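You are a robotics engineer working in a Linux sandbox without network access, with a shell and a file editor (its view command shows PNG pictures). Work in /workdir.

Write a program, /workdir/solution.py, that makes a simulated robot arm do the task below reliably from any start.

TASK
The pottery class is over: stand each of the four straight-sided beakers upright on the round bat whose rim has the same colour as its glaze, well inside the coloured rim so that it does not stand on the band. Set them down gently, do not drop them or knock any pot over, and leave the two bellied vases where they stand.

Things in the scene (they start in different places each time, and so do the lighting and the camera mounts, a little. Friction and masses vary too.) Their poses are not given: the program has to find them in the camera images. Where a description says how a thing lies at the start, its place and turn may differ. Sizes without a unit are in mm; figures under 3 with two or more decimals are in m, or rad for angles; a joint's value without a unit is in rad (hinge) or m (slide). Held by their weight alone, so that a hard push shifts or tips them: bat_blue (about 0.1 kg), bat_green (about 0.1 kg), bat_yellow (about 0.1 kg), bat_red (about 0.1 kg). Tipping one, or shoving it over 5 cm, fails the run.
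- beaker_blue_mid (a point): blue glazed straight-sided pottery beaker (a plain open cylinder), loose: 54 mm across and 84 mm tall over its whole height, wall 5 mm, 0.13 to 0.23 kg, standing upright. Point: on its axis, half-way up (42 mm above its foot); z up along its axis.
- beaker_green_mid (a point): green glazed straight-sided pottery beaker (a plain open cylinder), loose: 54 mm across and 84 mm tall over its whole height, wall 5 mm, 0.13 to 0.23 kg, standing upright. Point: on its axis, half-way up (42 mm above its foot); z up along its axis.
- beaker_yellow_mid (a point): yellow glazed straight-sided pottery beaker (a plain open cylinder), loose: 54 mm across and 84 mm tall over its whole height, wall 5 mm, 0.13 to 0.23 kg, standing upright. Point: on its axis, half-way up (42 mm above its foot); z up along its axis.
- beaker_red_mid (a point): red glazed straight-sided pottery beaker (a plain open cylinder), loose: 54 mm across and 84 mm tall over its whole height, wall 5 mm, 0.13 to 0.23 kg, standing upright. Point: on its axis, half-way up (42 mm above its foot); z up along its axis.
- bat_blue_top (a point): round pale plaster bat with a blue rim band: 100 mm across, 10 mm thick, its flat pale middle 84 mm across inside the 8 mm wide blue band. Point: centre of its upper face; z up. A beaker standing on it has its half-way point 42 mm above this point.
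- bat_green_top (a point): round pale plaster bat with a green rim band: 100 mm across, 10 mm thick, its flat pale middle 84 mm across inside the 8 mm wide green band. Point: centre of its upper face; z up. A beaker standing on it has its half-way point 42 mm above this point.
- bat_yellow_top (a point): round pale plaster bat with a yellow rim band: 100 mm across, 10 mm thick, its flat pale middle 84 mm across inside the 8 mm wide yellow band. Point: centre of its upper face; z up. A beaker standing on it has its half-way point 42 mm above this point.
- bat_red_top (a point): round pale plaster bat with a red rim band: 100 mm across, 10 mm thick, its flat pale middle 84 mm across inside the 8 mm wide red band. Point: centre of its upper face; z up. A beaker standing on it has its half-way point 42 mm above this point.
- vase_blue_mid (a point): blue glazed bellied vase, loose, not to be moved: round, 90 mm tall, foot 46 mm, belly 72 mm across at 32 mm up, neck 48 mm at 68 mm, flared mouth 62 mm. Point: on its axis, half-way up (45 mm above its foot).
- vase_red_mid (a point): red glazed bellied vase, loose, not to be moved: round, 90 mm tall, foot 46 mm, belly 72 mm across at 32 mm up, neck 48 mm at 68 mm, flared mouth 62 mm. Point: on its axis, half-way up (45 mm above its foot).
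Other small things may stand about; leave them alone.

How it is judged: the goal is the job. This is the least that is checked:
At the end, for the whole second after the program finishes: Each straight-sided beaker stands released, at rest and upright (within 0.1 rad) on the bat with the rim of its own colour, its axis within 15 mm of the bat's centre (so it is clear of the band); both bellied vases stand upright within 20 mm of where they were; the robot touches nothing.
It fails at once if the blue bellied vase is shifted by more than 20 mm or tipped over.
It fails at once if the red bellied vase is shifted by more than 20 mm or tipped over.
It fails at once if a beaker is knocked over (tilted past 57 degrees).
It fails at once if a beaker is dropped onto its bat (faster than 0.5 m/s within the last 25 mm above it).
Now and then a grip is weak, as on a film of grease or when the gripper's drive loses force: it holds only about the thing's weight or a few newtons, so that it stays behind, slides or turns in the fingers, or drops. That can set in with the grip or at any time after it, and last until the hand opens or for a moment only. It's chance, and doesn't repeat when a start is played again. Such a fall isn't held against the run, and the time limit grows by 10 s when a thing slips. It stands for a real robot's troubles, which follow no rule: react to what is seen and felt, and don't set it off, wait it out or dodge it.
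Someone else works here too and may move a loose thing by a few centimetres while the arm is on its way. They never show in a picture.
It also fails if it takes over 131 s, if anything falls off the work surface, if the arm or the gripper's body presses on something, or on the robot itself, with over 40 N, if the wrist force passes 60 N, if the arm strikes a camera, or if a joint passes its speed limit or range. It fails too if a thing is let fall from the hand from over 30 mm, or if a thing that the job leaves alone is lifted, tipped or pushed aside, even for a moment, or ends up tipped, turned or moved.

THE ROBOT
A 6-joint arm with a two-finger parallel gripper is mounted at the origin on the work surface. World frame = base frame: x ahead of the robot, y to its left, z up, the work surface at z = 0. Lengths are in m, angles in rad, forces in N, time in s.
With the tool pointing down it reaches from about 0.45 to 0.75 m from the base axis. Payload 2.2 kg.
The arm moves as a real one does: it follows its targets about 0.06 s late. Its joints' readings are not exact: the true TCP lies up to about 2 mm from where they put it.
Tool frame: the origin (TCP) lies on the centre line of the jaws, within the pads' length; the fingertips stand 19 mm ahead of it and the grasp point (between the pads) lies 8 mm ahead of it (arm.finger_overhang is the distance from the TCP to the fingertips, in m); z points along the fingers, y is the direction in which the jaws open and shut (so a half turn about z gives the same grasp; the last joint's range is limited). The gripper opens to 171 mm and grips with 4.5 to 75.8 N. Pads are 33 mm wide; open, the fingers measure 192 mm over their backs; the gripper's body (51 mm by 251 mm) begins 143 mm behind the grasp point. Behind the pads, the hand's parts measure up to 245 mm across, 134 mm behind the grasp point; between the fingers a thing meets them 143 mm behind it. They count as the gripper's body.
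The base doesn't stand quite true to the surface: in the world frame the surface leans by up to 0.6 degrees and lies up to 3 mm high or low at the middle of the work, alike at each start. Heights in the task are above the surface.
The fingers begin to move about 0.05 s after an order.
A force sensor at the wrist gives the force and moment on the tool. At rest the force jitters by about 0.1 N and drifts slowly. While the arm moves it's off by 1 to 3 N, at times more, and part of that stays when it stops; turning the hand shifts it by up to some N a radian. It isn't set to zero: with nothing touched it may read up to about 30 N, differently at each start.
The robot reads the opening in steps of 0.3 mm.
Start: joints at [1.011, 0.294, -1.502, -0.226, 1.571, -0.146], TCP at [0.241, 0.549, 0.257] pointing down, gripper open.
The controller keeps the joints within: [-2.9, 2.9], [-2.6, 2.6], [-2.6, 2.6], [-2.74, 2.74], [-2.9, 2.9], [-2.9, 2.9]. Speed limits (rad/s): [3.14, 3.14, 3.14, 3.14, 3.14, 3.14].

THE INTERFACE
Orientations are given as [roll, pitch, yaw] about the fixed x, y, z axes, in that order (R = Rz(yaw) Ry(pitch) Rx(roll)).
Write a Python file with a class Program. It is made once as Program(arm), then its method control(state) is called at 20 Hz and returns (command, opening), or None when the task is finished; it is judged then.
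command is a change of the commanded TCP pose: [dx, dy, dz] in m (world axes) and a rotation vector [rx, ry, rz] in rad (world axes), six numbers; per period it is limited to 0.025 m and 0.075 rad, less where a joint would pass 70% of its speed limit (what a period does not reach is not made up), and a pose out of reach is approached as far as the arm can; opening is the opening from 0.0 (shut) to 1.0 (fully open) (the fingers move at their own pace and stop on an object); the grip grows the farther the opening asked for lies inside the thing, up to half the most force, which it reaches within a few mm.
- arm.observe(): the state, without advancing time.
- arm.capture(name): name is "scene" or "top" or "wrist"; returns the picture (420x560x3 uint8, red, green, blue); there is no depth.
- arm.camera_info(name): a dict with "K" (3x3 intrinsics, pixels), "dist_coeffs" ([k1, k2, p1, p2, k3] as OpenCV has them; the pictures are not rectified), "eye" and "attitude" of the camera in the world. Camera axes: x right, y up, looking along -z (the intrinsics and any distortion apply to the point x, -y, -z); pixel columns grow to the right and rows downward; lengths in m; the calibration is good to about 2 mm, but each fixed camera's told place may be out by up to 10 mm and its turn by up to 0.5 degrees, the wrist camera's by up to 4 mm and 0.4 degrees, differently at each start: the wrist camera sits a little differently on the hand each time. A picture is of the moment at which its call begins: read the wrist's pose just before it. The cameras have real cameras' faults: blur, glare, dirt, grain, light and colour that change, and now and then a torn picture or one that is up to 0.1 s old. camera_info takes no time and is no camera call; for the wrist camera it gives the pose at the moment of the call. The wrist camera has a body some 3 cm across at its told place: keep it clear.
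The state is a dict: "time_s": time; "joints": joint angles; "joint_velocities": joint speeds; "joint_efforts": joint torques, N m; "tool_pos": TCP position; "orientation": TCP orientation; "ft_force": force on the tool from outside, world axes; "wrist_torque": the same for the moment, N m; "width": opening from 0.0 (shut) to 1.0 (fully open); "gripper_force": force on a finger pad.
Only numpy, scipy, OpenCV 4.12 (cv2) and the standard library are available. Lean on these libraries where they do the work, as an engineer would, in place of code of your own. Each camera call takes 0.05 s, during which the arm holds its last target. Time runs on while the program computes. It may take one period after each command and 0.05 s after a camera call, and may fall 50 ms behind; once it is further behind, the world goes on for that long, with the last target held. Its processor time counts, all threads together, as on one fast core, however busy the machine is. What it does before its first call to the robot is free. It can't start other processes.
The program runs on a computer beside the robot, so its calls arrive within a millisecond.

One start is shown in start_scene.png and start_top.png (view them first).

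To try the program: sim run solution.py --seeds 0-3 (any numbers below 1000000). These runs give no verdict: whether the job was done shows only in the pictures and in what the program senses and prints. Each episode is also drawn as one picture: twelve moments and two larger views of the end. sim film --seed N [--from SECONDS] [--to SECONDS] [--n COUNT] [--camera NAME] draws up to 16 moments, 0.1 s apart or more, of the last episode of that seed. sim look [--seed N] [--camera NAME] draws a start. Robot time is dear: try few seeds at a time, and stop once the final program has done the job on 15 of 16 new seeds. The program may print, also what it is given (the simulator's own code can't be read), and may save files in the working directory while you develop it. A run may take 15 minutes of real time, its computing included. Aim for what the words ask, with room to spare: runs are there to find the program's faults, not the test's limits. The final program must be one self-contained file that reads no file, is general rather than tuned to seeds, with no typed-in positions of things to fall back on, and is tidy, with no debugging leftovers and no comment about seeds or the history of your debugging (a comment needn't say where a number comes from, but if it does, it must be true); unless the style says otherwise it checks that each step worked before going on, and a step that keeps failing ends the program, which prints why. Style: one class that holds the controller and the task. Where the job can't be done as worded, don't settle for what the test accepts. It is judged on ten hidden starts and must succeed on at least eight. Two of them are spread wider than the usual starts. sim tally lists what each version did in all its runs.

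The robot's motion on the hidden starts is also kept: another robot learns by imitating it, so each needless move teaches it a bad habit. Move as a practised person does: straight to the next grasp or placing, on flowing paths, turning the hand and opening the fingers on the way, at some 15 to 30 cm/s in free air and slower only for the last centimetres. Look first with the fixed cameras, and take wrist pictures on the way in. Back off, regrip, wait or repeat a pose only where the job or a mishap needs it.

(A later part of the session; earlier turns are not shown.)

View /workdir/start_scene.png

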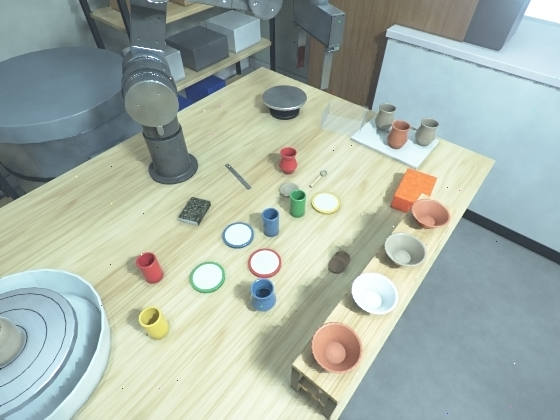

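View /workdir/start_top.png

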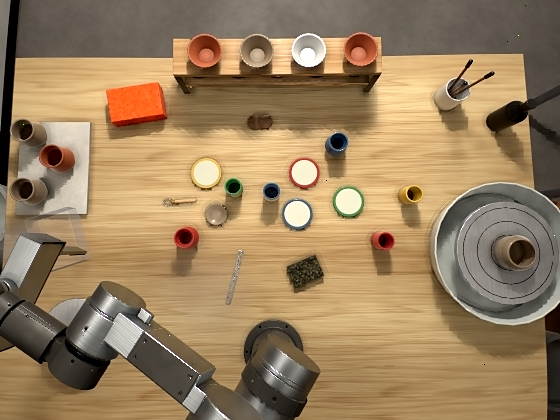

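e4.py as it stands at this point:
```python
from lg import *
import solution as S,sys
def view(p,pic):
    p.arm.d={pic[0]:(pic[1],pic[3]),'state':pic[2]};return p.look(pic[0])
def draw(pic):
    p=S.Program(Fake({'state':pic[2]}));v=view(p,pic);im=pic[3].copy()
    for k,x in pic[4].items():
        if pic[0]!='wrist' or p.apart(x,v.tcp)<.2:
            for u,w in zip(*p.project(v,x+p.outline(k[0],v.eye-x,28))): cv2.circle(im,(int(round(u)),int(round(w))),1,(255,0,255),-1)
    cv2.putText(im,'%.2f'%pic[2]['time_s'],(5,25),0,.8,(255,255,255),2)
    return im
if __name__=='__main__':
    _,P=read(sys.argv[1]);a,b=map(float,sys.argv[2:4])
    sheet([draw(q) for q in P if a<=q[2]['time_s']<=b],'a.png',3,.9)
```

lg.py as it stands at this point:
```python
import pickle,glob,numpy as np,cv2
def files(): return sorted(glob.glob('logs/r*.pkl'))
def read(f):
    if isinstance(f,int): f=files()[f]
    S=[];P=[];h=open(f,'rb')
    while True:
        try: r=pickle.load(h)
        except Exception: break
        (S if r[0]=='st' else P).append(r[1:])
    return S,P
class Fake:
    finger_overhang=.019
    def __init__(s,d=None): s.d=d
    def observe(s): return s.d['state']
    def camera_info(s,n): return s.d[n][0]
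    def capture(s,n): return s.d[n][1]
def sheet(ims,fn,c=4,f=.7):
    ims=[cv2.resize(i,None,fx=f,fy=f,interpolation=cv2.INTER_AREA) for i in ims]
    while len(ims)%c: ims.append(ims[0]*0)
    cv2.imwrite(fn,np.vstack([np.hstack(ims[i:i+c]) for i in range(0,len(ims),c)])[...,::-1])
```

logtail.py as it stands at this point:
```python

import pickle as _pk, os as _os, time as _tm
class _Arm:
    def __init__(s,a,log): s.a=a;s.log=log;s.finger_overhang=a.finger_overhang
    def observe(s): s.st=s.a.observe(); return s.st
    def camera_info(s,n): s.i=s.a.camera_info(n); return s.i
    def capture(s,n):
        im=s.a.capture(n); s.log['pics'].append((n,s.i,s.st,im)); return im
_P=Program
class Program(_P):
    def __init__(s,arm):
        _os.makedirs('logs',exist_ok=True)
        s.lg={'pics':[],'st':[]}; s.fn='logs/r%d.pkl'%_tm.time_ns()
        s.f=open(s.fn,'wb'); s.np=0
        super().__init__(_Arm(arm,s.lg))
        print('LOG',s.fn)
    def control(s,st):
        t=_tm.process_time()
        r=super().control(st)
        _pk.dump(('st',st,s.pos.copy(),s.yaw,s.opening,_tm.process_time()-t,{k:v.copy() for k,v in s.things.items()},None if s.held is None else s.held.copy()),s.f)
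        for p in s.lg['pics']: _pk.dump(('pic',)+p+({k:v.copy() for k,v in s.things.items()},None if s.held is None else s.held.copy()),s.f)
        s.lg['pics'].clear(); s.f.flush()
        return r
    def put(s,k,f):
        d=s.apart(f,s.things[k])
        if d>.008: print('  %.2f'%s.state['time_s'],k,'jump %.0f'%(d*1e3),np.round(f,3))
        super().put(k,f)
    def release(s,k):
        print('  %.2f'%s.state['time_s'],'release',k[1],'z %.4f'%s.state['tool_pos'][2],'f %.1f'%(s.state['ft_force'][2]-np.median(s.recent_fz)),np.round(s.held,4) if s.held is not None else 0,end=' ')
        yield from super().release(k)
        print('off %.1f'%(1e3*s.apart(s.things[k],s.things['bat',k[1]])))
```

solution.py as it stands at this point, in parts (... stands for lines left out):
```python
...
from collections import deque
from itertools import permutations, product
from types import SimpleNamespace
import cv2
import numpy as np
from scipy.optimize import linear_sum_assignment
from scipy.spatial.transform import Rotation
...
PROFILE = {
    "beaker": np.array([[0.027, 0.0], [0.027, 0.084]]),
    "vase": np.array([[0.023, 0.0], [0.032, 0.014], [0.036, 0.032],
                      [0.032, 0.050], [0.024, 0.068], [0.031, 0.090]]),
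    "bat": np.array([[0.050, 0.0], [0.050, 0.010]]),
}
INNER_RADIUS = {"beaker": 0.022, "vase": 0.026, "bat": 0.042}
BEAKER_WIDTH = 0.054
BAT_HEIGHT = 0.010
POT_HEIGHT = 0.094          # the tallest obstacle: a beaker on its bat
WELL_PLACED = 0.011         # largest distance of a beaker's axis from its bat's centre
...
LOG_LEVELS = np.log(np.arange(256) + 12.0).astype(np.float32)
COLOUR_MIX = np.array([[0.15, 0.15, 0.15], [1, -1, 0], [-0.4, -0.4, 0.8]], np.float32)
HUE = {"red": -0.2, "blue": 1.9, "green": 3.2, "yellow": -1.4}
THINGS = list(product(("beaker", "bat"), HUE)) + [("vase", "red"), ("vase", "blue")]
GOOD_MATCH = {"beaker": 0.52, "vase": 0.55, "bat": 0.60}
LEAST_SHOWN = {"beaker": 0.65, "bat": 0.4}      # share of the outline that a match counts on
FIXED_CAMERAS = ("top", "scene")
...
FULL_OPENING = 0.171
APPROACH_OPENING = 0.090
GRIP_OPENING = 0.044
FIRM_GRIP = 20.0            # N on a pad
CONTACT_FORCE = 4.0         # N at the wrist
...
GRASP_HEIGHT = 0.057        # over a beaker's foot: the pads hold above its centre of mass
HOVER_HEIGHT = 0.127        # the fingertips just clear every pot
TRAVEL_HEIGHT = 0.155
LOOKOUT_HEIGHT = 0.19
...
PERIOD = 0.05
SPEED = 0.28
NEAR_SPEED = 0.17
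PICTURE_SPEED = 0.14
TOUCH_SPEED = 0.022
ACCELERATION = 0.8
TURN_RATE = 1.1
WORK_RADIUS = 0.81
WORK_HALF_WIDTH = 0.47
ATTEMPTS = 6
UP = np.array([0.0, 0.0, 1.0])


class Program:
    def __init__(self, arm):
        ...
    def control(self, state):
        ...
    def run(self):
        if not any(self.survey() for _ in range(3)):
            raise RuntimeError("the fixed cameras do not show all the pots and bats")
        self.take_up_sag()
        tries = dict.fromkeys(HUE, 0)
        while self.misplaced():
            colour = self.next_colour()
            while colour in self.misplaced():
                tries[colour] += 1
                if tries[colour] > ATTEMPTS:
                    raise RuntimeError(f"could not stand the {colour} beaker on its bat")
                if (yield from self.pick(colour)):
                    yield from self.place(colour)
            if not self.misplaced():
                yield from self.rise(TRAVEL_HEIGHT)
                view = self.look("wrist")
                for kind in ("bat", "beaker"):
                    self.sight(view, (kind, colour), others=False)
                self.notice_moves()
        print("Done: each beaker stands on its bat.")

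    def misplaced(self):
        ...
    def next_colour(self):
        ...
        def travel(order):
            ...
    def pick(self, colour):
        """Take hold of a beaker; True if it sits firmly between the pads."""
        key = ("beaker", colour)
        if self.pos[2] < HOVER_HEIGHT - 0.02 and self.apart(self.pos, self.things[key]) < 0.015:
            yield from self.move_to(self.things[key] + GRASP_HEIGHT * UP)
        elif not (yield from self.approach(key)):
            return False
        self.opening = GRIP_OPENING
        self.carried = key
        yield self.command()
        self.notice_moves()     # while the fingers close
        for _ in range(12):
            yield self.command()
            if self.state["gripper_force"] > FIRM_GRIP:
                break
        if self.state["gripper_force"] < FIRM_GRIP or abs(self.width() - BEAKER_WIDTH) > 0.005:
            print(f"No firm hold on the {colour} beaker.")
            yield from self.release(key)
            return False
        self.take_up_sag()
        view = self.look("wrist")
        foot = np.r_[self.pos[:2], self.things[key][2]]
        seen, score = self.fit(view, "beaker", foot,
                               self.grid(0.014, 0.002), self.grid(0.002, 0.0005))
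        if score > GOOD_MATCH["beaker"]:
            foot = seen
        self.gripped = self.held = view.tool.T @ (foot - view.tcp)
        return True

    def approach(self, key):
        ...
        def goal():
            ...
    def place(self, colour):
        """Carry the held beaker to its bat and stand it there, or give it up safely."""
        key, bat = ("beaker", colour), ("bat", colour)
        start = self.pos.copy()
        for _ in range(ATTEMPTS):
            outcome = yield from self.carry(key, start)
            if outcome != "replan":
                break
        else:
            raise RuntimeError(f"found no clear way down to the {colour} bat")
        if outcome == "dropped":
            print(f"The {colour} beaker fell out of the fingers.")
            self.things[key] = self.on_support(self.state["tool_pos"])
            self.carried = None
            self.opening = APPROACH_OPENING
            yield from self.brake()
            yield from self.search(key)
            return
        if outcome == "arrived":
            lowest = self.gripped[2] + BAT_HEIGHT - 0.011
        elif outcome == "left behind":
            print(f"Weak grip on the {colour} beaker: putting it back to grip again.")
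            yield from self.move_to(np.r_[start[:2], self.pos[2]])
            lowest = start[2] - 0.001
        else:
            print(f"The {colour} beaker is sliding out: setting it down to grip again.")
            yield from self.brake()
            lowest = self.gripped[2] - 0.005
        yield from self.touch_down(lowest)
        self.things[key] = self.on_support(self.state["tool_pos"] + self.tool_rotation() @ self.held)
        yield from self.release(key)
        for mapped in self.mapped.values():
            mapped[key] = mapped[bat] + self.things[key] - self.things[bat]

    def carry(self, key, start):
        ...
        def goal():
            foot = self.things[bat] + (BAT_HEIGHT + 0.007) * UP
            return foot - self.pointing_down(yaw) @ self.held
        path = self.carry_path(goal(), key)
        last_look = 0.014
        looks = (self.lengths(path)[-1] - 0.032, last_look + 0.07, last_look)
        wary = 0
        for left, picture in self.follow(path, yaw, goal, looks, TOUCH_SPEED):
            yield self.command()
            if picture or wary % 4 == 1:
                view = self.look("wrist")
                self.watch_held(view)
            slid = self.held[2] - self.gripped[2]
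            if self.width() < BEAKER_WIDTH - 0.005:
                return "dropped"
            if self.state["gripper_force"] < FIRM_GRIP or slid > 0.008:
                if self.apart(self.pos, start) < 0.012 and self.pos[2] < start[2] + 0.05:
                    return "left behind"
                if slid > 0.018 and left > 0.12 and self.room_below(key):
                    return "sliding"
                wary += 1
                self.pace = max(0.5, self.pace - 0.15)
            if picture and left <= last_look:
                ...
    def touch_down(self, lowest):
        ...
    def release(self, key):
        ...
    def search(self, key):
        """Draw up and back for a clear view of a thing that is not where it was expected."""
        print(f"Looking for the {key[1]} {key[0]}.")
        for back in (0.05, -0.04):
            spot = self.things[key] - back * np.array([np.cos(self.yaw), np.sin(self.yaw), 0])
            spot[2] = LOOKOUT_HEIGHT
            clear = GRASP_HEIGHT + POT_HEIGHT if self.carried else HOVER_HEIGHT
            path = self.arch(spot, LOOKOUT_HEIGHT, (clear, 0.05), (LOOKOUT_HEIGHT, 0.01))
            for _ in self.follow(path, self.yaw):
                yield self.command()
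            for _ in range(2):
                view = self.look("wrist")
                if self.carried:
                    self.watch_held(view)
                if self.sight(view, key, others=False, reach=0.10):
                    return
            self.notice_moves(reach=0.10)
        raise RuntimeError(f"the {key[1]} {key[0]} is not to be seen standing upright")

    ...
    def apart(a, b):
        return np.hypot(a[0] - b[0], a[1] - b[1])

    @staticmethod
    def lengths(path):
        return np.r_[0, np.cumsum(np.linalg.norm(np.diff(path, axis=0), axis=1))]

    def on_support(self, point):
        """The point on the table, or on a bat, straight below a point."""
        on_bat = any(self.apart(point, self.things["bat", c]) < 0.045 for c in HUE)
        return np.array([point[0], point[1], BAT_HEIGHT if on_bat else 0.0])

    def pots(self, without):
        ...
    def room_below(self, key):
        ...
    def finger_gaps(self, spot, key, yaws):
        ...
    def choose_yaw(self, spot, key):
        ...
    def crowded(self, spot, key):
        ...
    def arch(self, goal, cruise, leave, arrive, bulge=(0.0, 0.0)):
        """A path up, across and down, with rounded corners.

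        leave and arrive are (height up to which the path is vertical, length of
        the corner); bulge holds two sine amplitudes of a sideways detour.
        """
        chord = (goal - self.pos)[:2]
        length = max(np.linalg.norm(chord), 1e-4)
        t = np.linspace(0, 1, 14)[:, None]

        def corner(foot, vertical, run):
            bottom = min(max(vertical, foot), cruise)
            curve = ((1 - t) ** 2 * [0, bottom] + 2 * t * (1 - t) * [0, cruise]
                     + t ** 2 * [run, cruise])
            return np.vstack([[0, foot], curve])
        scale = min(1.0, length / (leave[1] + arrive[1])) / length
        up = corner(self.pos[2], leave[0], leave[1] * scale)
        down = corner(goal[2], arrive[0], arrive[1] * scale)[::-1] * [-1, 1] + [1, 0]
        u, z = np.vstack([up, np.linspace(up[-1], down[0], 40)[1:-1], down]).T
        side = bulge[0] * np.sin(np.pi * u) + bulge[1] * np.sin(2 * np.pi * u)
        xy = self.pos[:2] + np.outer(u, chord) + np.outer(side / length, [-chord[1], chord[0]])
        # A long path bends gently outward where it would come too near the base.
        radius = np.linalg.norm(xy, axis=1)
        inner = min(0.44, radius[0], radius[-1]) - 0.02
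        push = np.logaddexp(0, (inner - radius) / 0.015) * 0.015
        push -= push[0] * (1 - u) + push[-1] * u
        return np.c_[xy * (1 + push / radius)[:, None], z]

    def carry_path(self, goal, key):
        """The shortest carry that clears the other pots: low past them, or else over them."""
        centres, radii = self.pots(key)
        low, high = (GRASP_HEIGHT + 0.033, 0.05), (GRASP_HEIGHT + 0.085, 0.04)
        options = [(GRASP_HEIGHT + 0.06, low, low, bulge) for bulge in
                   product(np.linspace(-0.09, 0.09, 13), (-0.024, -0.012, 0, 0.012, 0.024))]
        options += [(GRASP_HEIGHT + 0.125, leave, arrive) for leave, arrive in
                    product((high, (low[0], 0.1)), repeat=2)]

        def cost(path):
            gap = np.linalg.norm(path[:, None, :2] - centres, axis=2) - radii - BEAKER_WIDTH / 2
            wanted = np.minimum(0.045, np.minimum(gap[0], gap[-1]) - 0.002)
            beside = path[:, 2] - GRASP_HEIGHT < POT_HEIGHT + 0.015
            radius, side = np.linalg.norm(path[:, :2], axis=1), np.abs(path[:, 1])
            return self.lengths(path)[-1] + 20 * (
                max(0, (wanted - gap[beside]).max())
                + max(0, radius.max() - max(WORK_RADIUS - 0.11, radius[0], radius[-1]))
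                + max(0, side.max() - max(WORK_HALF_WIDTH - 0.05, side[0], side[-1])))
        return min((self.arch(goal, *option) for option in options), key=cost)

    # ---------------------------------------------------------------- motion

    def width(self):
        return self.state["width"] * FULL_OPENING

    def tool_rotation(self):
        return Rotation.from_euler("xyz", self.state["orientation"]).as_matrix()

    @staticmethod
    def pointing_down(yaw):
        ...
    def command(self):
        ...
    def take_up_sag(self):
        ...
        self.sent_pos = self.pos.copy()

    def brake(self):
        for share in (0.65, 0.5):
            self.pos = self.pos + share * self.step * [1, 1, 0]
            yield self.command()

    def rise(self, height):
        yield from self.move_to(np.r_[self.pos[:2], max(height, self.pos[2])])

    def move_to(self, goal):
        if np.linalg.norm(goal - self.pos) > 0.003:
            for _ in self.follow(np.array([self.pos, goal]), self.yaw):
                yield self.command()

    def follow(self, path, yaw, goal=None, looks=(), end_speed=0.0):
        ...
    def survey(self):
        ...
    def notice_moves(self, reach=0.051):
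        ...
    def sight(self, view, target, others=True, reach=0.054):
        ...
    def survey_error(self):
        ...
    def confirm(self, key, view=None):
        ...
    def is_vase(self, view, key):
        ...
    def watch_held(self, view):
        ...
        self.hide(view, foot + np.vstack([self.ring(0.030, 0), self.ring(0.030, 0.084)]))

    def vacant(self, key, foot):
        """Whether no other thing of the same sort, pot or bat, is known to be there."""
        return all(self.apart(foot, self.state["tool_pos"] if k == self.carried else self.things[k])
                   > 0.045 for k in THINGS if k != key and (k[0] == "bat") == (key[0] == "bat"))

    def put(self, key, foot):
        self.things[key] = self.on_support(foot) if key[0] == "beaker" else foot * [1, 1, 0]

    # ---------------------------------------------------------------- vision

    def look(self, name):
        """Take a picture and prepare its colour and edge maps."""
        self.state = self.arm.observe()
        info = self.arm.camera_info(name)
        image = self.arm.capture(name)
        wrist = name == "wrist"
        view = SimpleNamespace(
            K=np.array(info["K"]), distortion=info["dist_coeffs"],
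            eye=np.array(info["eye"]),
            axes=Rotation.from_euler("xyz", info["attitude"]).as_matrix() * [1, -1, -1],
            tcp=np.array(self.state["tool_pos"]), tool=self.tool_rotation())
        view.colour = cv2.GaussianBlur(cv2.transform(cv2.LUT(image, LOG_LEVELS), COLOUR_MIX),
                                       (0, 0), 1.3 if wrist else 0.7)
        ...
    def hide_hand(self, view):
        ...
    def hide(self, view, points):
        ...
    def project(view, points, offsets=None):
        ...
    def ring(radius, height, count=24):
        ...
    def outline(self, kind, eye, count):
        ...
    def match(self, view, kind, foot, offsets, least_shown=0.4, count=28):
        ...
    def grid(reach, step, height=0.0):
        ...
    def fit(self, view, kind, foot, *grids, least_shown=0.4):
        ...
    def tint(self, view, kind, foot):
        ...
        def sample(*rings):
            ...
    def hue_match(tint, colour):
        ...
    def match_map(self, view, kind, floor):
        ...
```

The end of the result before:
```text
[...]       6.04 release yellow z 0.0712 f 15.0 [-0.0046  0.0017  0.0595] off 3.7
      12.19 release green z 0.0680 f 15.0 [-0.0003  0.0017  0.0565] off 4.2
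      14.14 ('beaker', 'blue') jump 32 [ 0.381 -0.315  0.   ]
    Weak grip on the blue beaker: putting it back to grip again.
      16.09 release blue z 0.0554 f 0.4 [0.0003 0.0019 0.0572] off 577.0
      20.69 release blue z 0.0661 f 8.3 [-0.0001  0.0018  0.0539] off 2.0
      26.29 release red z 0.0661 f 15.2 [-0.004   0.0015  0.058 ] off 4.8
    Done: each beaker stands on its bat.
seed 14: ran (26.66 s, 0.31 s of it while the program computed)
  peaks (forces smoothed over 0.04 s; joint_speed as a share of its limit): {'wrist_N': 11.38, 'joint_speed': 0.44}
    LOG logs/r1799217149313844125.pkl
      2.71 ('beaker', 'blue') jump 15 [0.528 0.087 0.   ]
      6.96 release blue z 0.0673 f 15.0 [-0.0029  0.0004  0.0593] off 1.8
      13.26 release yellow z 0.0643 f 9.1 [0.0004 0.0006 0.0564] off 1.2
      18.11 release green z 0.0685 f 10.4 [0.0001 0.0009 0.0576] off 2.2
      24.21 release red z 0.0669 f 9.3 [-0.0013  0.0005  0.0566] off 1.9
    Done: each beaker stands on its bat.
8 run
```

```bash
cd /workdir; cat > inj.py <<'E'

_Q=Program
class Program(_Q):
    n=0;k=0;prev=None
    def survey(s):
        r=super().survey()
        for pl in (s.things,*s.mapped.values()):
            pl['beaker','red'],pl['vase','red']=pl['vase','red'],pl['beaker','red']
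        return r
    def place(s,c):
        s.n+=1;s.k=0;s.p0=s.pos.copy();print('  %.2f place #%d %s'%(s.state['time_s'],s.n,c))
        yield from super().place(c)
        s.k=-999
    def watch_held(s,v):
        super().watch_held(v)
        if np.abs(s.held-s.gripped).max()>.002: print('  %.2f held'%s.state['time_s'],np.round(s.held-s.gripped,4))
    def control(s,st):
        r=super().control(st)
        if r is None or not s.carried or s.n==0 or s.k<0: return r
        if s.apart(s.pos,s.p0)>.05: s.k+=1
        if s.n==1 and s.k in (1,9,17): r=(r[0],.0545/.171); print('  %.2f loosen'%st['time_s'])
        if s.n==3 and s.k==1:
            b=('bat',s.carried[1]);d=.035*np.array([np.cos(s.yaw),np.sin(s.yaw),0]);s.things[b]=s.things[b]+d;print('  bat prior shifted')
            s.sight0=s.sight;s.sight=lambda v,t,**k:(False if s.apart(s.pos,s.things[b])>.02 and s.pos[2]<.188 and s.carried==('beaker',b[1]) else s.sight0(v,t,**k))
        if s.n==4 and s.k in (2,3,4): r=(r[0],.062/.171); print('  %.2f drop'%st['time_s'])
        return r
E
cat solution.py logtail.py inj.py > dev2.py; sim run dev2.py --seeds 7-8 | grep -vE "printed:"
```

```text
seed 7: ran (40.09 s, 0.09 s of it while the program computed)
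  peaks (forces smoothed over 0.04 s; joint_speed as a share of its limit): {'wrist_N': 11.97, 'joint_speed': 0.45}
    LOG logs/r1799217248029600670.pkl
      4.49 place #1 green
      5.39 loosen
      6.04 loosen
      6.59 loosen
      9.84 release green z 0.0676 f 9.1 [-0.0021 -0.0014  0.0597] off 1.3
      12.84 place #2 yellow
      15.29 release yellow z 0.0652 f 17.1 [ 0.0004 -0.002   0.0565] off 2.4
    Looking for the red beaker.
      21.59 place #3 red
      bat prior shifted
    Looking for the red bat.
      26.09 ('bat', 'red') jump 37 [ 0.445 -0.393  0.002]
      27.89 release red z 0.0638 f 15.2 [-0.0016 -0.0014  0.0568] off 3.4
      31.24 place #4 blue
      32.04 drop
      32.09 drop
      32.14 drop
      32.19 held [-0.0002 -0.      0.027 ]
    The blue beaker is sliding out: setting it down to grip again.
      32.44 release blue z 0.1165 f 2.4 [-0.0012 -0.001   0.0839]   32.74 ('beaker', 'blue') jump 21 [ 0.623 -0.161  0.002]
    off 394.6
      34.49 place #5 blue
      37.64 release blue z 0.0641 f 16.5 [-0.0013 -0.0008  0.0575] off 1.0
    Done: each beaker stands on its bat.
seed 8: ran (36.42 s, 0.27 s of it while the program computed)
  peaks (forces smoothed over 0.04 s; joint_speed as a share of its limit): {'wrist_N': 8.92, 'joint_speed': 0.52}; upsets: ['beaker_blue was moved 16 mm at 2.4 s']
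    LOG logs/r1799217248163683169.pkl
      2.32 ('beaker', 'green') jump 9 [ 0.595  0.307 -0.002]
      3.72 place #1 green
      4.77 loosen
      5.42 loosen
      5.97 loosen
      9.22 release green z 0.0671 f 12.8 [-0.0019 -0.0013  0.0596] off 1.1
      11.47 ('beaker', 'blue') jump 18 [0.538 0.225 0.006]
      12.57 place #2 blue
      16.42 release blue z 0.0655 f 12.0 [-0.0018 -0.0012  0.0566] off 2.1
      19.47 place #3 yellow
      19.87 held [-0.    -0.     0.007]
      bat prior shifted
    Looking for the yellow bat.
      23.82 ('bat', 'yellow') jump 38 [ 0.416 -0.405  0.   ]
      25.47 release yellow z 0.0646 f 13.2 [-0.0001 -0.0011  0.0573] off 1.6
    Looking for the red beaker.
      31.57 place #4 red
      32.67 drop
      32.72 drop
      32.77 drop
      32.82 held [-0.0002 -0.      0.03  ]
      33.07 held [-0.     -0.0001  0.031 ]
    The red beaker fell out of the fingers.
    Looking for the red beaker.
    Stopped: the red beaker is not to be seen standing upright
seed 7 drawn, picture: /workdir/pics/film_33_7.png
seed 8 drawn, picture: /workdir/pics/film_33_8.png
2 run
```

```bash
cd /workdir; python3 e4.py logs/r1799217248163683169.pkl 32.7 36; python3 -c "
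from lg import *
np.set_printoptions(precision=4,suppress=True,linewidth=200)
for f,a,b in(('logs/r1799217248163683169.pkl',32.6,33.4),('logs/r1799217248029600670.pkl',32,33.6)):
  S,P=read(f)
  for s in S:
    st=s[0]
    if a<st['time_s']<b: print('%.2f'%st['time_s'],st['tool_pos'],s[1],st['ft_force'].round(1),'%.4f %.1f'%(st['width']*.171,st['gripper_force']))
"; sim film --seed 8 --from 32.6 --to 34.1 --n 12
```

View /workdir/a.png

```text
32.62 [ 0.5023 -0.0349  0.1829] [ 0.4868 -0.0579  0.182 ] [ 2.5 12.8  5.8] 0.0538 37.9
32.67 [ 0.4951 -0.0451  0.1834] [ 0.4789 -0.0695  0.182 ] [ 2.3 12.4  8.3] 0.0538 37.9
32.72 [ 0.4861 -0.0565  0.1822] [ 0.471 -0.081  0.182] [2.6 7.6 6.6] 0.0538 37.9
32.77 [ 0.477  -0.0681  0.181 ] [ 0.4642 -0.0908  0.182 ] [3.  5.8 6.2] 0.0567 0.0
32.82 [ 0.4693 -0.0797  0.1812] [ 0.4587 -0.0989  0.1868] [-0.   6.   5.8] 0.0602 0.0
32.92 [ 0.4613 -0.0918  0.1823] [ 0.4544 -0.1053  0.193 ] [ 4.4 12.7  6.2] 0.0619 0.0
32.97 [ 0.4567 -0.0961  0.1841] [ 0.4505 -0.1112  0.1997] [2.  9.9 3.8] 0.0593 0.0
33.02 [ 0.4512 -0.1038  0.1891] [ 0.4466 -0.117   0.2065] [1.  7.1 5.1] 0.0541 0.0
33.07 [ 0.448  -0.1091  0.1969] [ 0.444  -0.1208  0.2065] [ 0.9 11.   6. ] 0.0483 0.0
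33.17 [ 0.4481 -0.1181  0.2113] [ 0.4428 -0.1227  0.2065] [ 4.  11.1 11.8] 0.0446 0.0
33.22 [ 0.4458 -0.12    0.2098] [ 0.4428 -0.1227  0.2047] [1.5 9.6 8.2] 0.0472 0.0
33.27 [ 0.442  -0.1221  0.2059] [ 0.4428 -0.1227  0.2024] [0.2 7.4 4.2] 0.0524 0.0
33.32 [ 0.4413 -0.1215  0.2036] [ 0.4428 -0.1227  0.1975] [ 0.1 11.   6.2] 0.0581 0.0
33.37 [ 0.4419 -0.122   0.2014] [ 0.4428 -0.1227  0.1923] [0.6 9.9 7.2] 0.0645 0.0
32.04 [ 0.6401 -0.1157  0.1179] [ 0.627  -0.1403  0.117 ] [ 1.8 -8.3  0.6] 0.0541 37.9
32.09 [ 0.6333 -0.1278  0.1173] [ 0.6202 -0.1525  0.117 ] [ 1.2 -7.9 -0.9] 0.0541 37.9
32.14 [ 0.6263 -0.141   0.1168] [ 0.6141 -0.1627  0.117 ] [ 1.4 -9.7 -1.6] 0.0567 0.0
32.19 [ 0.6195 -0.1538  0.117 ] [ 0.6102 -0.1694  0.117 ] [ 0.6 -9.6  0.2] 0.0602 0.0
32.29 [ 0.6112 -0.1695  0.1174] [ 0.6082 -0.1727  0.117 ] [  1.2 -13.9   0.6] 0.0619 0.0
32.34 [ 0.6106 -0.1686  0.1176] [ 0.6082 -0.1727  0.1137] [ 1.4 -5.5  0.8] 0.0593 0.0
32.39 [ 0.6085 -0.1732  0.1174] [ 0.6082 -0.1727  0.1104] [  1.5 -12.1   2.1] 0.0541 0.0
32.44 [ 0.6084 -0.1763  0.1165] [ 0.6082 -0.1727  0.1104] [  0.5 -13.8   2.6] 0.0483 0.0
32.49 [ 0.6092 -0.1737  0.113 ] [ 0.6082 -0.1727  0.1104] [ 3.  -7.4  2.5] 0.0454 0.0
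32.54 [ 0.6073 -0.1715  0.1086] [ 0.6082 -0.1727  0.1104] [ 0.4 -7.  -3.5] 0.0483 0.0
32.59 [ 0.6064 -0.1717  0.1073] [ 0.6082 -0.1727  0.1104] [  0.6 -10.2  -1.8] 0.0535 0.0
32.64 [ 0.6076 -0.1721  0.1089] [ 0.6082 -0.1727  0.1104] [  1.6 -10.1   2.5] 0.0593 0.0
32.69 [ 0.6081 -0.1719  0.1095] [ 0.6082 -0.1727  0.1104] [ 2.  -9.7  1.7] 0.0654 0.0
32.74 [ 0.6076 -0.1718  0.1088] [ 0.6082 -0.1727  0.1122] [  1.1 -10.    0.2] 0.0717 0.0
32.84 [ 0.6079 -0.1719  0.1094] [ 0.6082 -0.1727  0.1145] [  2.2 -10.3   0.6] 0.0845 0.0
32.89 [ 0.6073 -0.1717  0.11  ] [ 0.6082 -0.1727  0.1194] [ 1.2 -9.4 -0.7] 0.0879 0.0
32.94 [ 0.6067 -0.1715  0.1119] [ 0.6082 -0.1727  0.1264] [  1.9 -10.4  -0.8] 0.0894 0.0
32.99 [ 0.6062 -0.1713  0.116 ] [ 0.6085 -0.1724  0.1348] [ 1.6 -9.1 -1.2] 0.0897 0.0
33.04 [ 0.6062 -0.1713  0.1229] [ 0.6094 -0.1717  0.1431] [-1.1 -8.7 -0.9] 0.0900 0.0
33.09 [ 0.6072 -0.1715  0.1324] [ 0.6109 -0.1705  0.1498] [ 0.5 -9.6  1.3] 0.0900 0.0
33.14 [ 0.6092 -0.1715  0.1427] [ 0.6133 -0.1686  0.1537] [  0.3 -12.    2.5] 0.0900 0.0
33.19 [ 0.6121 -0.1709  0.152 ] [ 0.6162 -0.1662  0.1549] [  0.8 -10.7   0.8] 0.0900 0.0
33.24 [ 0.6156 -0.1695  0.1583] [ 0.6191 -0.1639  0.1529] [  0.8 -11.3   3. ] 0.0900 0.0
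33.29 [ 0.6189 -0.1672  0.1604] [ 0.6213 -0.1622  0.1483] [  1.4 -10.5   1.9] 0.0900 0.0
33.34 [ 0.6219 -0.1646  0.1589] [ 0.6226 -0.1612  0.1411] [ 2.6 -9.8  3.1] 0.0900 0.0
33.39 [ 0.624  -0.1623  0.1539] [ 0.6232 -0.1607  0.1329] [  3.2 -10.3   0.7] 0.0900 0.0
33.44 [ 0.6252 -0.161   0.146 ] [ 0.6233 -0.1606  0.1258] [ 2.7 -9.8  0.4] 0.0900 0.0
33.49 [ 0.6252 -0.1604  0.1366] [ 0.6233 -0.1606  0.1181] [  3.1 -11.1   1.6] 0.0900 0.0
33.59 [ 0.6204 -0.159   0.1203] [ 0.6233 -0.1606  0.1096] [-2.1 -9.9 -4.8] 0.0900 0.0
picture: /workdir/pics/part_0_8.png
```

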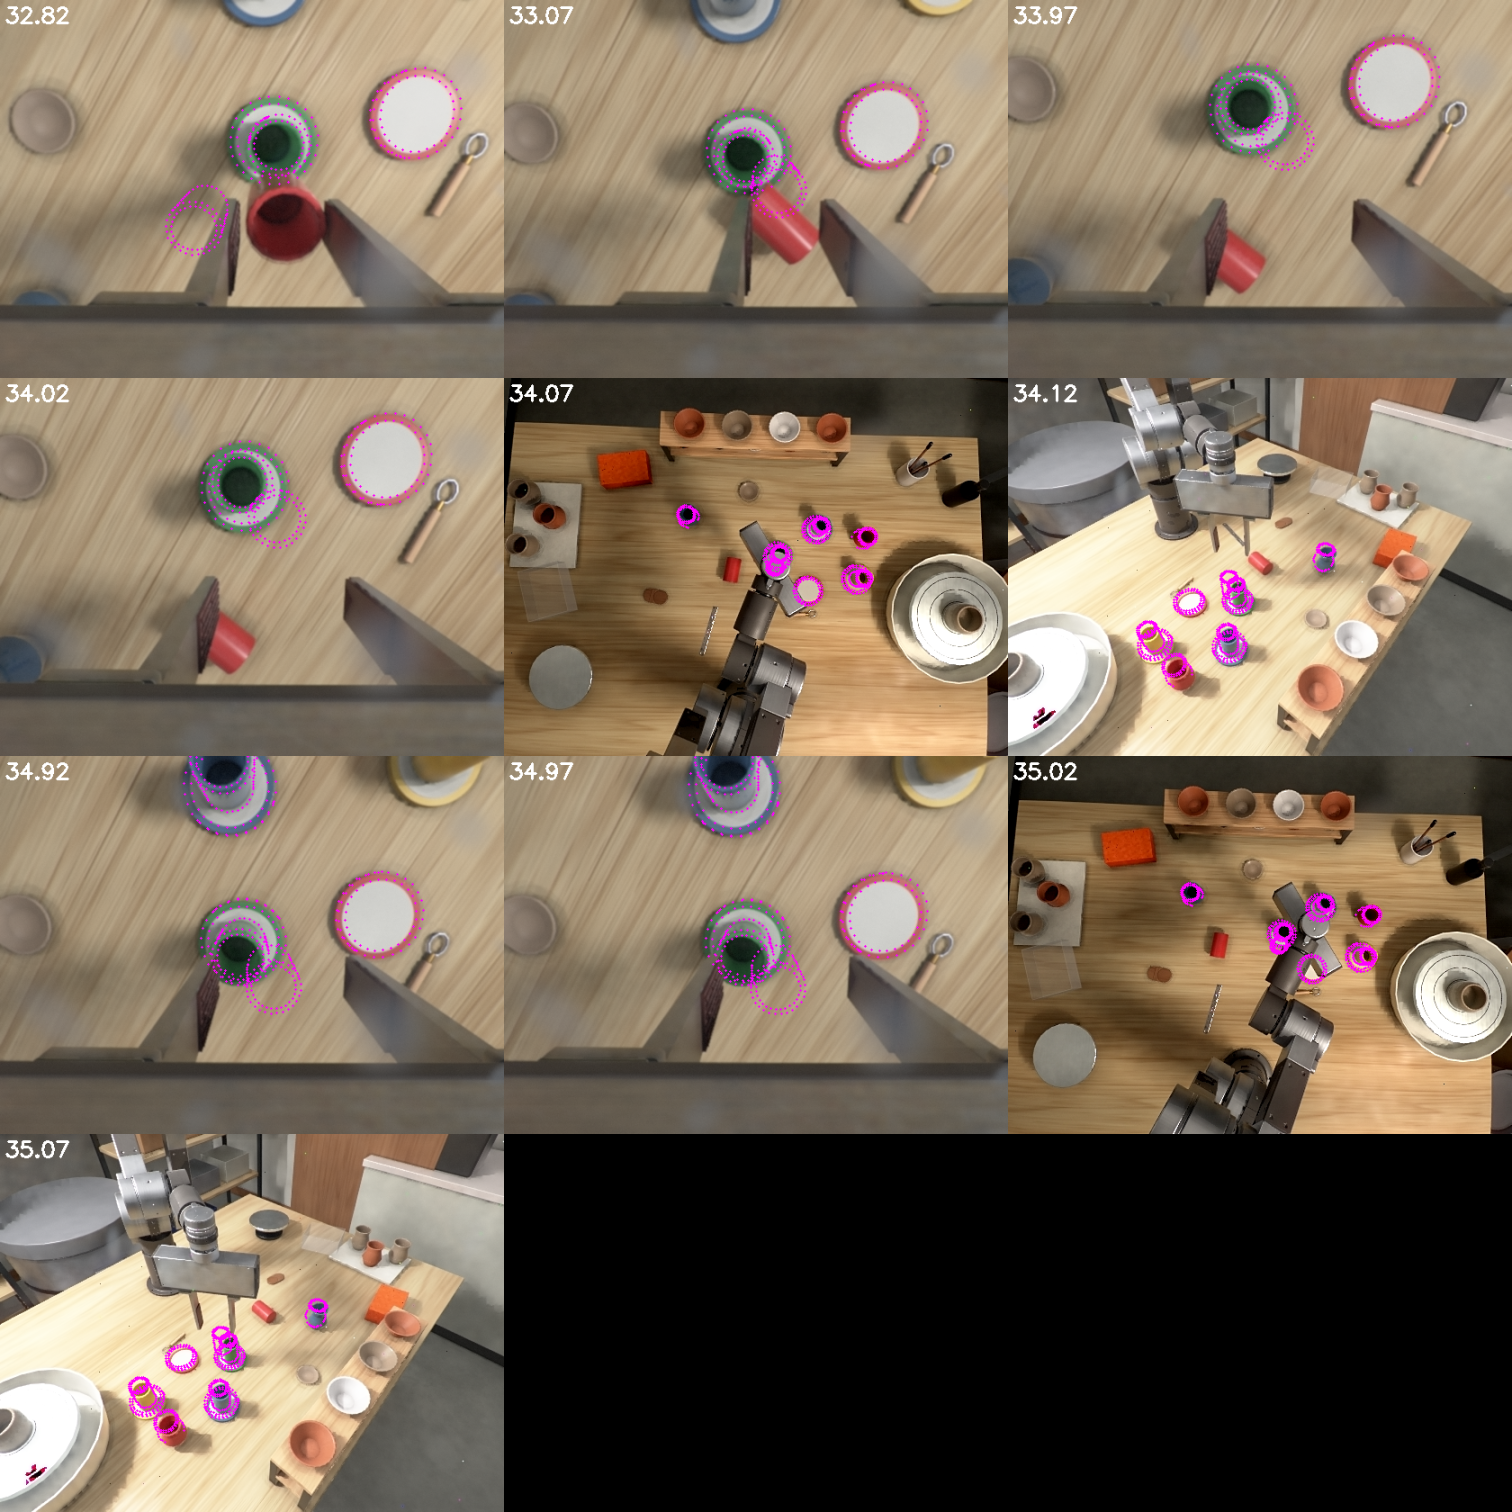

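```bash
cd /workdir; python3 -c "
from lg import *
np.set_printoptions(precision=4,suppress=True,linewidth=200)
Q=[];X=[];D=[]
for f in files():
  S,P=read(f);Q+=[s[0]['joints'] for s in S];X+=[s[0]['tool_pos'] for s in S]
Q=np.array(Q);X=np.array(X);print(Q.min(0),Q.max(0))
rad=X[:,0]*np.cos(Q[:,0])+X[:,1]*np.sin(Q[:,0]);lat=-X[:,0]*np.sin(Q[:,0])+X[:,1]*np.cos(Q[:,0]);print(lat.mean(),lat.std())
a=Q[:,1];b=Q[:,1]-Q[:,2];c=b+Q[:,3]
A=np.c_[np.sin(a),np.cos(a),np.sin(b),np.cos(b),np.sin(c),np.cos(c),a*0+1]
A=np.c_[np.sin(a),np.sin(b),np.cos(c),a*0+1];w=np.linalg.lstsq(A,rad,rcond=None)[0];print(w,(A@w-rad).std())
A=np.c_[np.cos(a),np.cos(b),np.cos(c),a*0+1];w2=np.linalg.lstsq(A,X[:,2],rcond=None)[0];print(w2,(A@w2-X[:,2]).std())
for z in(.057,.155,.19,.22): print(z,np.hypot(w[3]+np.sqrt((w[0]+w[1])**2-(z-w2[3])**2),lat.mean()))
r=np.hypot(X[:,0],X[:,1]);print(r.min(),r.max(),Q[r.argmin()],Q[r.argmax()])
"
```

```text
[-1.1025 -0.1896 -2.4981 -1.1994  1.5608 -2.3626] [ 1.0106  0.9439 -1.0982 -0.1947  1.5843  1.5273]
0.08829031056710039 0.0008291669879229377
[0.3147 0.2872 0.2978 0.2224] 6.014862000738344e-06
[0.3147 0.2872 0.2235 0.0207] 8.275063625595154e-06
0.057 0.8279005402250432
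0.155 0.8138943316766498
0.19 0.8048185470387448
0.22 0.7952207506229841
0.4167407717070227 0.7352919294459628 [-0.4434  0.1946 -2.4898 -1.1043  1.5733 -0.6401] [-0.3046  0.8526 -1.131  -0.4386  1.5719 -0.4137]
```

```bash
cd /workdir; python3 - <<'E'
s=open('solution.py').read()
def R(a,b):
    global s
    assert s.count(a)==1,a
    s=s.replace(a,b)
a=s.index('        wary = 0\n');b=s.index('            if picture and left <= last_look:')
s=s[:a]+'''        wary, sliding = 0, False
        for left, picture in self.follow(path, yaw, goal, looks, TOUCH_SPEED):
            yield self.command()
            if self.width() < BEAKER_WIDTH - 0.005:
                return "dropped"
            weak = self.state["gripper_force"] < FIRM_GRIP
            if picture or wary % 4 == 1 or (wary and not weak and not sliding):
                view = self.look("wrist")
                before = self.held[2]
                self.watch_held(view)
                sliding = self.held[2] > max(before + 0.003, self.gripped[2] + 0.008)
            if weak or sliding:
                if self.apart(self.pos, start) < 0.012 and self.pos[2] < start[2] + 0.05:
                    return "left behind"
                if self.held[2] > self.gripped[2] + 0.018 and left > 0.12 and self.room_below(key):
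                    return "sliding"
            # While the grip is in doubt, go gently and keep an eye on the beaker.
            wary = wary + 1 if weak or sliding else 0
            self.pace = np.clip(self.pace + (-0.15 if wary else 0.1), 0.5, 1.0)
'''+s[b:]
a=s.index('    def carry_path(');b=s.index('    # ---------------------------------------------------------------- motion')
s=s[:a]+'''    def carry_path(self, goal, key):
        """The shortest carry that clears the other pots, past them rather than over them."""
        centres, radii = self.pots(key)
        low, high = (max(GRASP_HEIGHT + lift, self.pos[2]) for lift in (0.06, 0.125))
        short, long, steep = ((GRASP_HEIGHT + lift, run) for lift, run in
                              ((0.033, 0.05), (0.033, 0.1), (0.085, 0.04)))
        options = [(low, short, short, bulge) for bulge in
                   product(np.linspace(-0.12, 0.12, 17), (-0.024, -0.012, 0, 0.012, 0.024))]
        options += [(high, leave, arrive, (bulge, 0)) for leave, arrive, bulge in
                    product((steep, long), (steep, long), np.linspace(-0.09, 0.09, 7))]

        def cost(path):
            gap = np.linalg.norm(path[:, None, :2] - centres, axis=2) - radii - BEAKER_WIDTH / 2
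            beside = path[:, 2] - GRASP_HEIGHT < POT_HEIGHT + 0.015
            wanted = np.minimum(0.045, gap[[0 if beside[0] else -1, -1]].min(0) - 0.002)
            steps = np.diff(self.lengths(path))
            radius, side = np.linalg.norm(path[:, :2], axis=1), np.abs(path[:, 1])
            return steps.sum() + 0.7 * steps[gap[1:].min(1) < 0.005].sum() + 20 * (
                max(0, (wanted - gap[beside]).max())
                + max(0, radius.max() - max(WORK_RADIUS - 0.11, radius[0], radius[-1]))
                + max(0, side.max() - max(WORK_HALF_WIDTH - 0.05, side[0], side[-1])))
        return min((self.arch(goal, *option) for option in options), key=cost)

'''+s[b:]
R('''            self.things[key] = self.on_support(self.state["tool_pos"])
''','''            self.put_down_at(key, self.state["tool_pos"])
''')
R('''        self.things[key] = self.on_support(self.state["tool_pos"] + self.tool_rotation() @ self.held)
        yield from self.release(key)
        for mapped in self.mapped.values():
            mapped[key] = mapped[bat] + self.things[key] - self.things[bat]
''','''        self.put_down_at(key, self.state["tool_pos"] + self.tool_rotation() @ self.held)
        yield from self.release(key)
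''')
R('''        key, bat = ("beaker", colour), ("bat", colour)
        start''','''        key = ("beaker", colour)
        start''')
R('''    def put(self, key, foot):
        self.things[key] = self.on_support(foot) if key[0] == "beaker" else foot * [1, 1, 0]
''','''    def put(self, key, foot):
        """Note where a thing stands: on the table or, if it is a beaker, perhaps on a bat."""
        on_bat = key[0] == "beaker" and any(
            self.apart(foot, self.things["bat", c]) < 0.045 for c in HUE)
        self.things[key] = np.array([foot[0], foot[1], BAT_HEIGHT if on_bat else 0.0])

    def put_down_at(self, key, foot):
        """Note where the hand has left a beaker, and where the fixed cameras will show it."""
        self.put(key, foot)
        bat = ("bat", key[1])
        for mapped in self.mapped.values():
            mapped[key] = mapped[bat] + self.things[key] - self.things[bat]
''')
a=s.index('    def on_support(');b=s.index('    def pots(')
s=s[:a]+s[b:]
R('''            spot[2] = LOOKOUT_HEIGHT
            clear = GRASP_HEIGHT + POT_HEIGHT if self.carried else HOVER_HEIGHT
''','''            radius = np.linalg.norm(spot[:2])
            spot = np.r_[spot[:2] * np.clip(radius, *REACH) / radius, LOOKOUT_HEIGHT]
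            clear = GRASP_HEIGHT + POT_HEIGHT + 0.015 if self.carried else HOVER_HEIGHT
''')
R('min(0.44, radius[0], radius[-1]) - 0.02','min(REACH[0], radius[0], radius[-1]) - 0.02')
R('WORK_RADIUS = 0.81','REACH = (0.44, 0.75)\nWORK_RADIUS = 0.81')
R('''            path = self.arch(spot, LOOKOUT_HEIGHT, (clear, 0.05), (LOOKOUT_HEIGHT, 0.01))
''','''            path = self.arch(spot, LOOKOUT_HEIGHT, (clear, 0.05), (LOOKOUT_HEIGHT, 0.01))
''')
R('''            if not self.misplaced():
                yield from self.rise(TRAVEL_HEIGHT)''','''            if not self.misplaced():
                yield from self.move_to(np.r_[self.pos[:2], TRAVEL_HEIGHT])''')
R('''    def rise(self, height):
        yield from self.move_to(np.r_[self.pos[:2], max(height, self.pos[2])])

''','')
open('solution.py','w').write(s)
E
sed -i "s/if d>.008: print/if d>.008 and k!=s.carried: print/" logtail.py
cat solution.py logtail.py > dev.py; sim run dev.py --seeds 20-31 | grep -vE "printed:|drawn"
```

```text
seed 20: ran (26.63 s, 0.28 s of it while the program computed)
  peaks (forces smoothed over 0.04 s; joint_speed as a share of its limit): {'wrist_N': 10.35, 'joint_speed': 0.36}; upsets: ['beaker_blue was moved 26 mm at 2.0 s']
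    LOG logs/r1799217465001468184.pkl
      2.83 ('beaker', 'blue') jump 29 [0.525 0.17  0.   ]
      5.58 release green z 0.0720 f 6.3 [-0.0022 -0.0005  0.0596] off 1.0
      11.83 release blue z 0.0711 f 9.5 [-0.0011 -0.0004  0.0571] off 1.6
      18.23 release yellow z 0.0637 f 13.4 [ 0.0001 -0.0004  0.0563] off 2.1
      24.18 release red z 0.0676 f 11.9 [-0.0001 -0.0005  0.0569] off 2.5
    Done: each beaker stands on its bat.
seed 21: ran (29.37 s, 0.42 s of it while the program computed)
  peaks (forces smoothed over 0.04 s; joint_speed as a share of its limit): {'wrist_N': 12.13, 'joint_speed': 0.32}
    LOG logs/r1799217464688447503.pkl
      2.08 ('beaker', 'red') jump 12 [0.459 0.311 0.006]
      7.72 release red z 0.0668 f 11.8 [-0.0041  0.0015  0.0593] off 0.9
      12.12 release green z 0.0663 f 15.9 [0.0015 0.0002 0.0568] off 2.3
    Weak grip on the yellow beaker: putting it back to grip again.
      16.27 release yellow z 0.0583 f 13.8 [-0.0014  0.0002  0.0567] off 401.6
      20.12 release yellow z 0.0658 f 11.5 [0.0007 0.0003 0.0565] off 3.8
      26.93 release blue z 0.0679 f 8.3 [-0.0025 -0.0001  0.0588] off 2.3
    Done: each beaker stands on its bat.
seed 22: ran (28.92 s, 0.27 s of it while the program computed)
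  peaks (forces smoothed over 0.04 s; joint_speed as a share of its limit): {'wrist_N': 13.71, 'joint_speed': 0.39}
    LOG logs/r1799217464670615091.pkl
      2.42 ('beaker', 'yellow') jump 8 [ 0.484  0.142 -0.006]
      2.42 ('vase', 'red') jump 9 [ 0.507  0.248 -0.006]
      2.42 ('vase', 'blue') jump 8 [ 0.384  0.204 -0.002]
      5.47 ('bat', 'yellow') jump 9 [ 0.527 -0.023 -0.002]
      6.22 release yellow z 0.0692 f 17.7 [-0.0009  0.0002  0.0595] off 2.3
      11.87 release green z 0.0656 f 15.2 [ 0.0018 -0.0001  0.057 ] off 2.0
      18.27 release red z 0.0687 f 11.5 [ 0.0002 -0.0002  0.0564] off 2.1
    Weak grip on the blue beaker: putting it back to grip again.
      21.62 release blue z 0.0558 f 2.0 [-0.0015 -0.0002  0.0576] off 526.2
      26.37 release blue z 0.0616 f 11.2 [ 0.0006 -0.0004  0.0537] off 2.0
    Done: each beaker stands on its bat.
seed 23: ran (30.15 s, 0.25 s of it while the program computed)
  peaks (forces smoothed over 0.04 s; joint_speed as a share of its limit): {'wrist_N': 11.08, 'joint_speed': 0.39}; upsets: ['beaker_blue was moved 27 mm at 8.0 s']
    LOG logs/r1799217464844823703.pkl
      2.50 ('beaker', 'green') jump 8 [ 0.569  0.174 -0.002]
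      6.45 release green z 0.0680 f 12.7 [-0.0025  0.0013  0.0594] off 1.6
      8.90 ('beaker', 'blue') jump 29 [ 0.505 -0.444  0.002]
      12.95 release red z 0.0651 f 15.2 [-0.0018  0.0005  0.0567] off 3.3
      20.35 release blue z 0.0700 f 10.4 [-0.0012  0.0007  0.0565] off 3.0
    Weak grip on the yellow beaker: putting it back to grip again.
      23.65 release yellow z 0.0766 f 4.4 [-0.0029  0.0006  0.0579] off 361.2
      27.60 release yellow z 0.0647 f 12.0 [-0.0013  0.0005  0.0555] off 4.5
    Done: each beaker stands on its bat.
seed 24: ran (28.43 s, 0.08 s of it while the program computed)
  peaks (forces smoothed over 0.04 s; joint_speed as a share of its limit): {'wrist_N': 10.18, 'joint_speed': 0.3}; upsets: ['beaker_blue was moved 35 mm at 8.1 s']
    LOG logs/r1799217537831614044.pkl
      4.13 ('beaker', 'green') jump 9 [ 0.575 -0.399 -0.006]
      8.88 release green z 0.0712 f 10.2 [-0.0005 -0.0037  0.0595] off 1.3
      11.48 ('beaker', 'blue') jump 35 [0.505 0.231 0.   ]
      15.38 release red z 0.0683 f 11.1 [-0.0005 -0.0031  0.0564] off 3.1
      21.53 release yellow z 0.0676 f 14.4 [-0.0005 -0.0041  0.0577] off 0.8
      25.98 release blue z 0.0674 f 9.7 [ 0.     -0.0035  0.0562] off 3.4
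    Done: each beaker stands on its bat.
seed 25: ran (25.32 s, 0.27 s of it while the program computed)
  peaks (forces smoothed over 0.04 s; joint_speed as a share of its limit): {'wrist_N': 14.47, 'joint_speed': 0.47}
    LOG logs/r1799217540260348821.pkl
      5.37 release red z 0.0684 f 15.1 [-0.0023 -0.0032  0.0594] off 2.0
      10.12 release yellow z 0.0689 f 17.2 [ 0.0005 -0.0033  0.057 ] off 1.9
      15.72 release green z 0.0685 f 9.6 [ 0.0005 -0.0033  0.057 ] off 1.2
      22.87 release blue z 0.0692 f 14.4 [ 0.0002 -0.0035  0.0566] off 3.7
    Done: each beaker stands on its bat.
seed 26: ran (26.6 s, 0.2 s of it while the program computed)
  peaks (forces smoothed over 0.04 s; joint_speed as a share of its limit): {'wrist_N': 10.67, 'joint_speed': 0.34}
    LOG logs/r1799217551284280912.pkl
      2.45 ('beaker', 'blue') jump 11 [0.47  0.102 0.006]
      2.45 ('bat', 'red') jump 12 [ 0.602  0.055 -0.002]
      7.05 release blue z 0.0697 f 12.6 [-0.0026 -0.0014  0.0596] off 1.9
      8.60 ('beaker', 'yellow') jump 8 [ 0.441 -0.196 -0.006]
      13.25 release green z 0.0700 f 13.5 [ 0.001  -0.0013  0.057 ] off 1.9
      17.65 release red z 0.0654 f 9.0 [-0.0013 -0.0007  0.0565] off 2.6
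      24.15 release yellow z 0.0684 f 15.1 [ 0.0002 -0.0016  0.0576] off 0.7
    Done: each beaker stands on its bat.
seed 27: ran (27.93 s, 0.23 s of it while the program computed)
  peaks (forces smoothed over 0.04 s; joint_speed as a share of its limit): {'wrist_N': 11.33, 'joint_speed': 0.29}; upsets: ['beaker_blue was moved 32 mm at 1.3 s']
    LOG logs/r1799217554258755032.pkl
      1.98 ('beaker', 'blue') jump 34 [0.486 0.353 0.002]
      7.23 ('bat', 'blue') jump 12 [ 0.55  -0.413  0.   ]
      7.23 ('vase', 'red') jump 13 [ 0.528 -0.519 -0.004]
      8.38 release blue z 0.0688 f 12.0 [-0.003   0.0027  0.0592] off 3.1
    Weak grip on the red beaker: putting it back to grip again.
      11.88 release red z 0.0551 f 0.9 [-0.0018  0.0022  0.0572] off 122.2
      14.78 release red z 0.0668 f 13.2 [-0.0001  0.0022  0.056 ] off 2.1
      20.58 release green z 0.0697 f 13.3 [-0.0012  0.002   0.0584] off 1.3
      25.48 release yellow z 0.0671 f 14.6 [0.0003 0.0024 0.056 ] off 3.1
    Done: each beaker stands on its bat.
seed 28: ran (28.93 s, 0.23 s of it while the program computed)
  peaks (forces smoothed over 0.04 s; joint_speed as a share of its limit): {'wrist_N': 12.78, 'joint_speed': 0.52}
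    LOG logs/r1799217604684117355.pkl
      2.28 ('beaker', 'yellow') jump 15 [ 0.497  0.185 -0.004]
      7.53 release yellow z 0.0678 f 8.8 [ 0.0001 -0.0024  0.0594] off 0.6
      14.33 release green z 0.0667 f 8.3 [ 0.0004 -0.0018  0.0571] off 0.3
      19.93 release red z 0.0643 f 16.6 [ 0.0005 -0.0016  0.0571] off 0.7
      26.48 release blue z 0.0675 f 12.4 [-0.0007 -0.0022  0.0568] off 2.4
    Done: each beaker stands on its bat.
seed 29: ran (27.54 s, 0.24 s of it while the program computed)
  peaks (forces smoothed over 0.04 s; joint_speed as a share of its limit): {'wrist_N': 13.97, 'joint_speed': 0.3}
    LOG logs/r1799217608355180114.pkl
      3.34 ('beaker', 'blue') jump 8 [0.479 0.004 0.004]
      7.94 release green z 0.0668 f 16.9 [-0.0015 -0.0002  0.0594] off 2.0
      13.14 release yellow z 0.0662 f 12.6 [-0.0021 -0.0004  0.0563] off 3.0
      19.34 release red z 0.0672 f 10.6 [-0.0015  0.0008  0.0573] off 4.3
      25.09 release blue z 0.0671 f 13.7 [-0.0026  0.0007  0.0574] off 1.7
    Done: each beaker stands on its bat.
seed 30: ran (35.23 s, 0.13 s of it while the program computed)
  peaks (forces smoothed over 0.04 s; joint_speed as a share of its limit): {'wrist_N': 14.17, 'joint_speed': 0.33}
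    LOG logs/r1799217625332489492.pkl
      9.43 release red z 0.0736 f 12.3 [-0.0006 -0.0006  0.0597] off 1.9
      14.73 release green z 0.0647 f 15.4 [ 0.0004 -0.0009  0.0565] off 2.9
    Weak grip on the yellow beaker: putting it back to grip again.
      18.58 release yellow z 0.0554 f 0.6 [ 0.0017 -0.0006  0.0568] off 481.8
    Weak grip on the yellow beaker: putting it back to grip again.
      21.23 release yellow z 0.0541 f 0.2 [ 0.0021 -0.0006  0.0627] off 482.7
      25.78 release yellow z 0.0702 f 16.8 [ 0.001  -0.0009  0.0577] off 3.1
      32.78 release blue z 0.0672 f 17.4 [-0.0008 -0.0003  0.0574] off 2.6
    Done: each beaker stands on its bat.
seed 31: ran (13.62 s, 0.27 s of it while the program computed)
  peaks (forces smoothed over 0.04 s; joint_speed as a share of its limit): {'wrist_N': 4.95, 'joint_speed': 0.22}
    LOG logs/r1799217643296434657.pkl
    Looking for the yellow beaker.
      3.52 ('beaker', 'yellow') jump 8 [0.581 0.396 0.004]
    Looking for the yellow beaker.
    Looking for the yellow beaker.
    Looking for the yellow beaker.
    Looking for the yellow beaker.
    Looking for the yellow beaker.
    Stopped: could not stand the yellow beaker on its bat
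12 run
```

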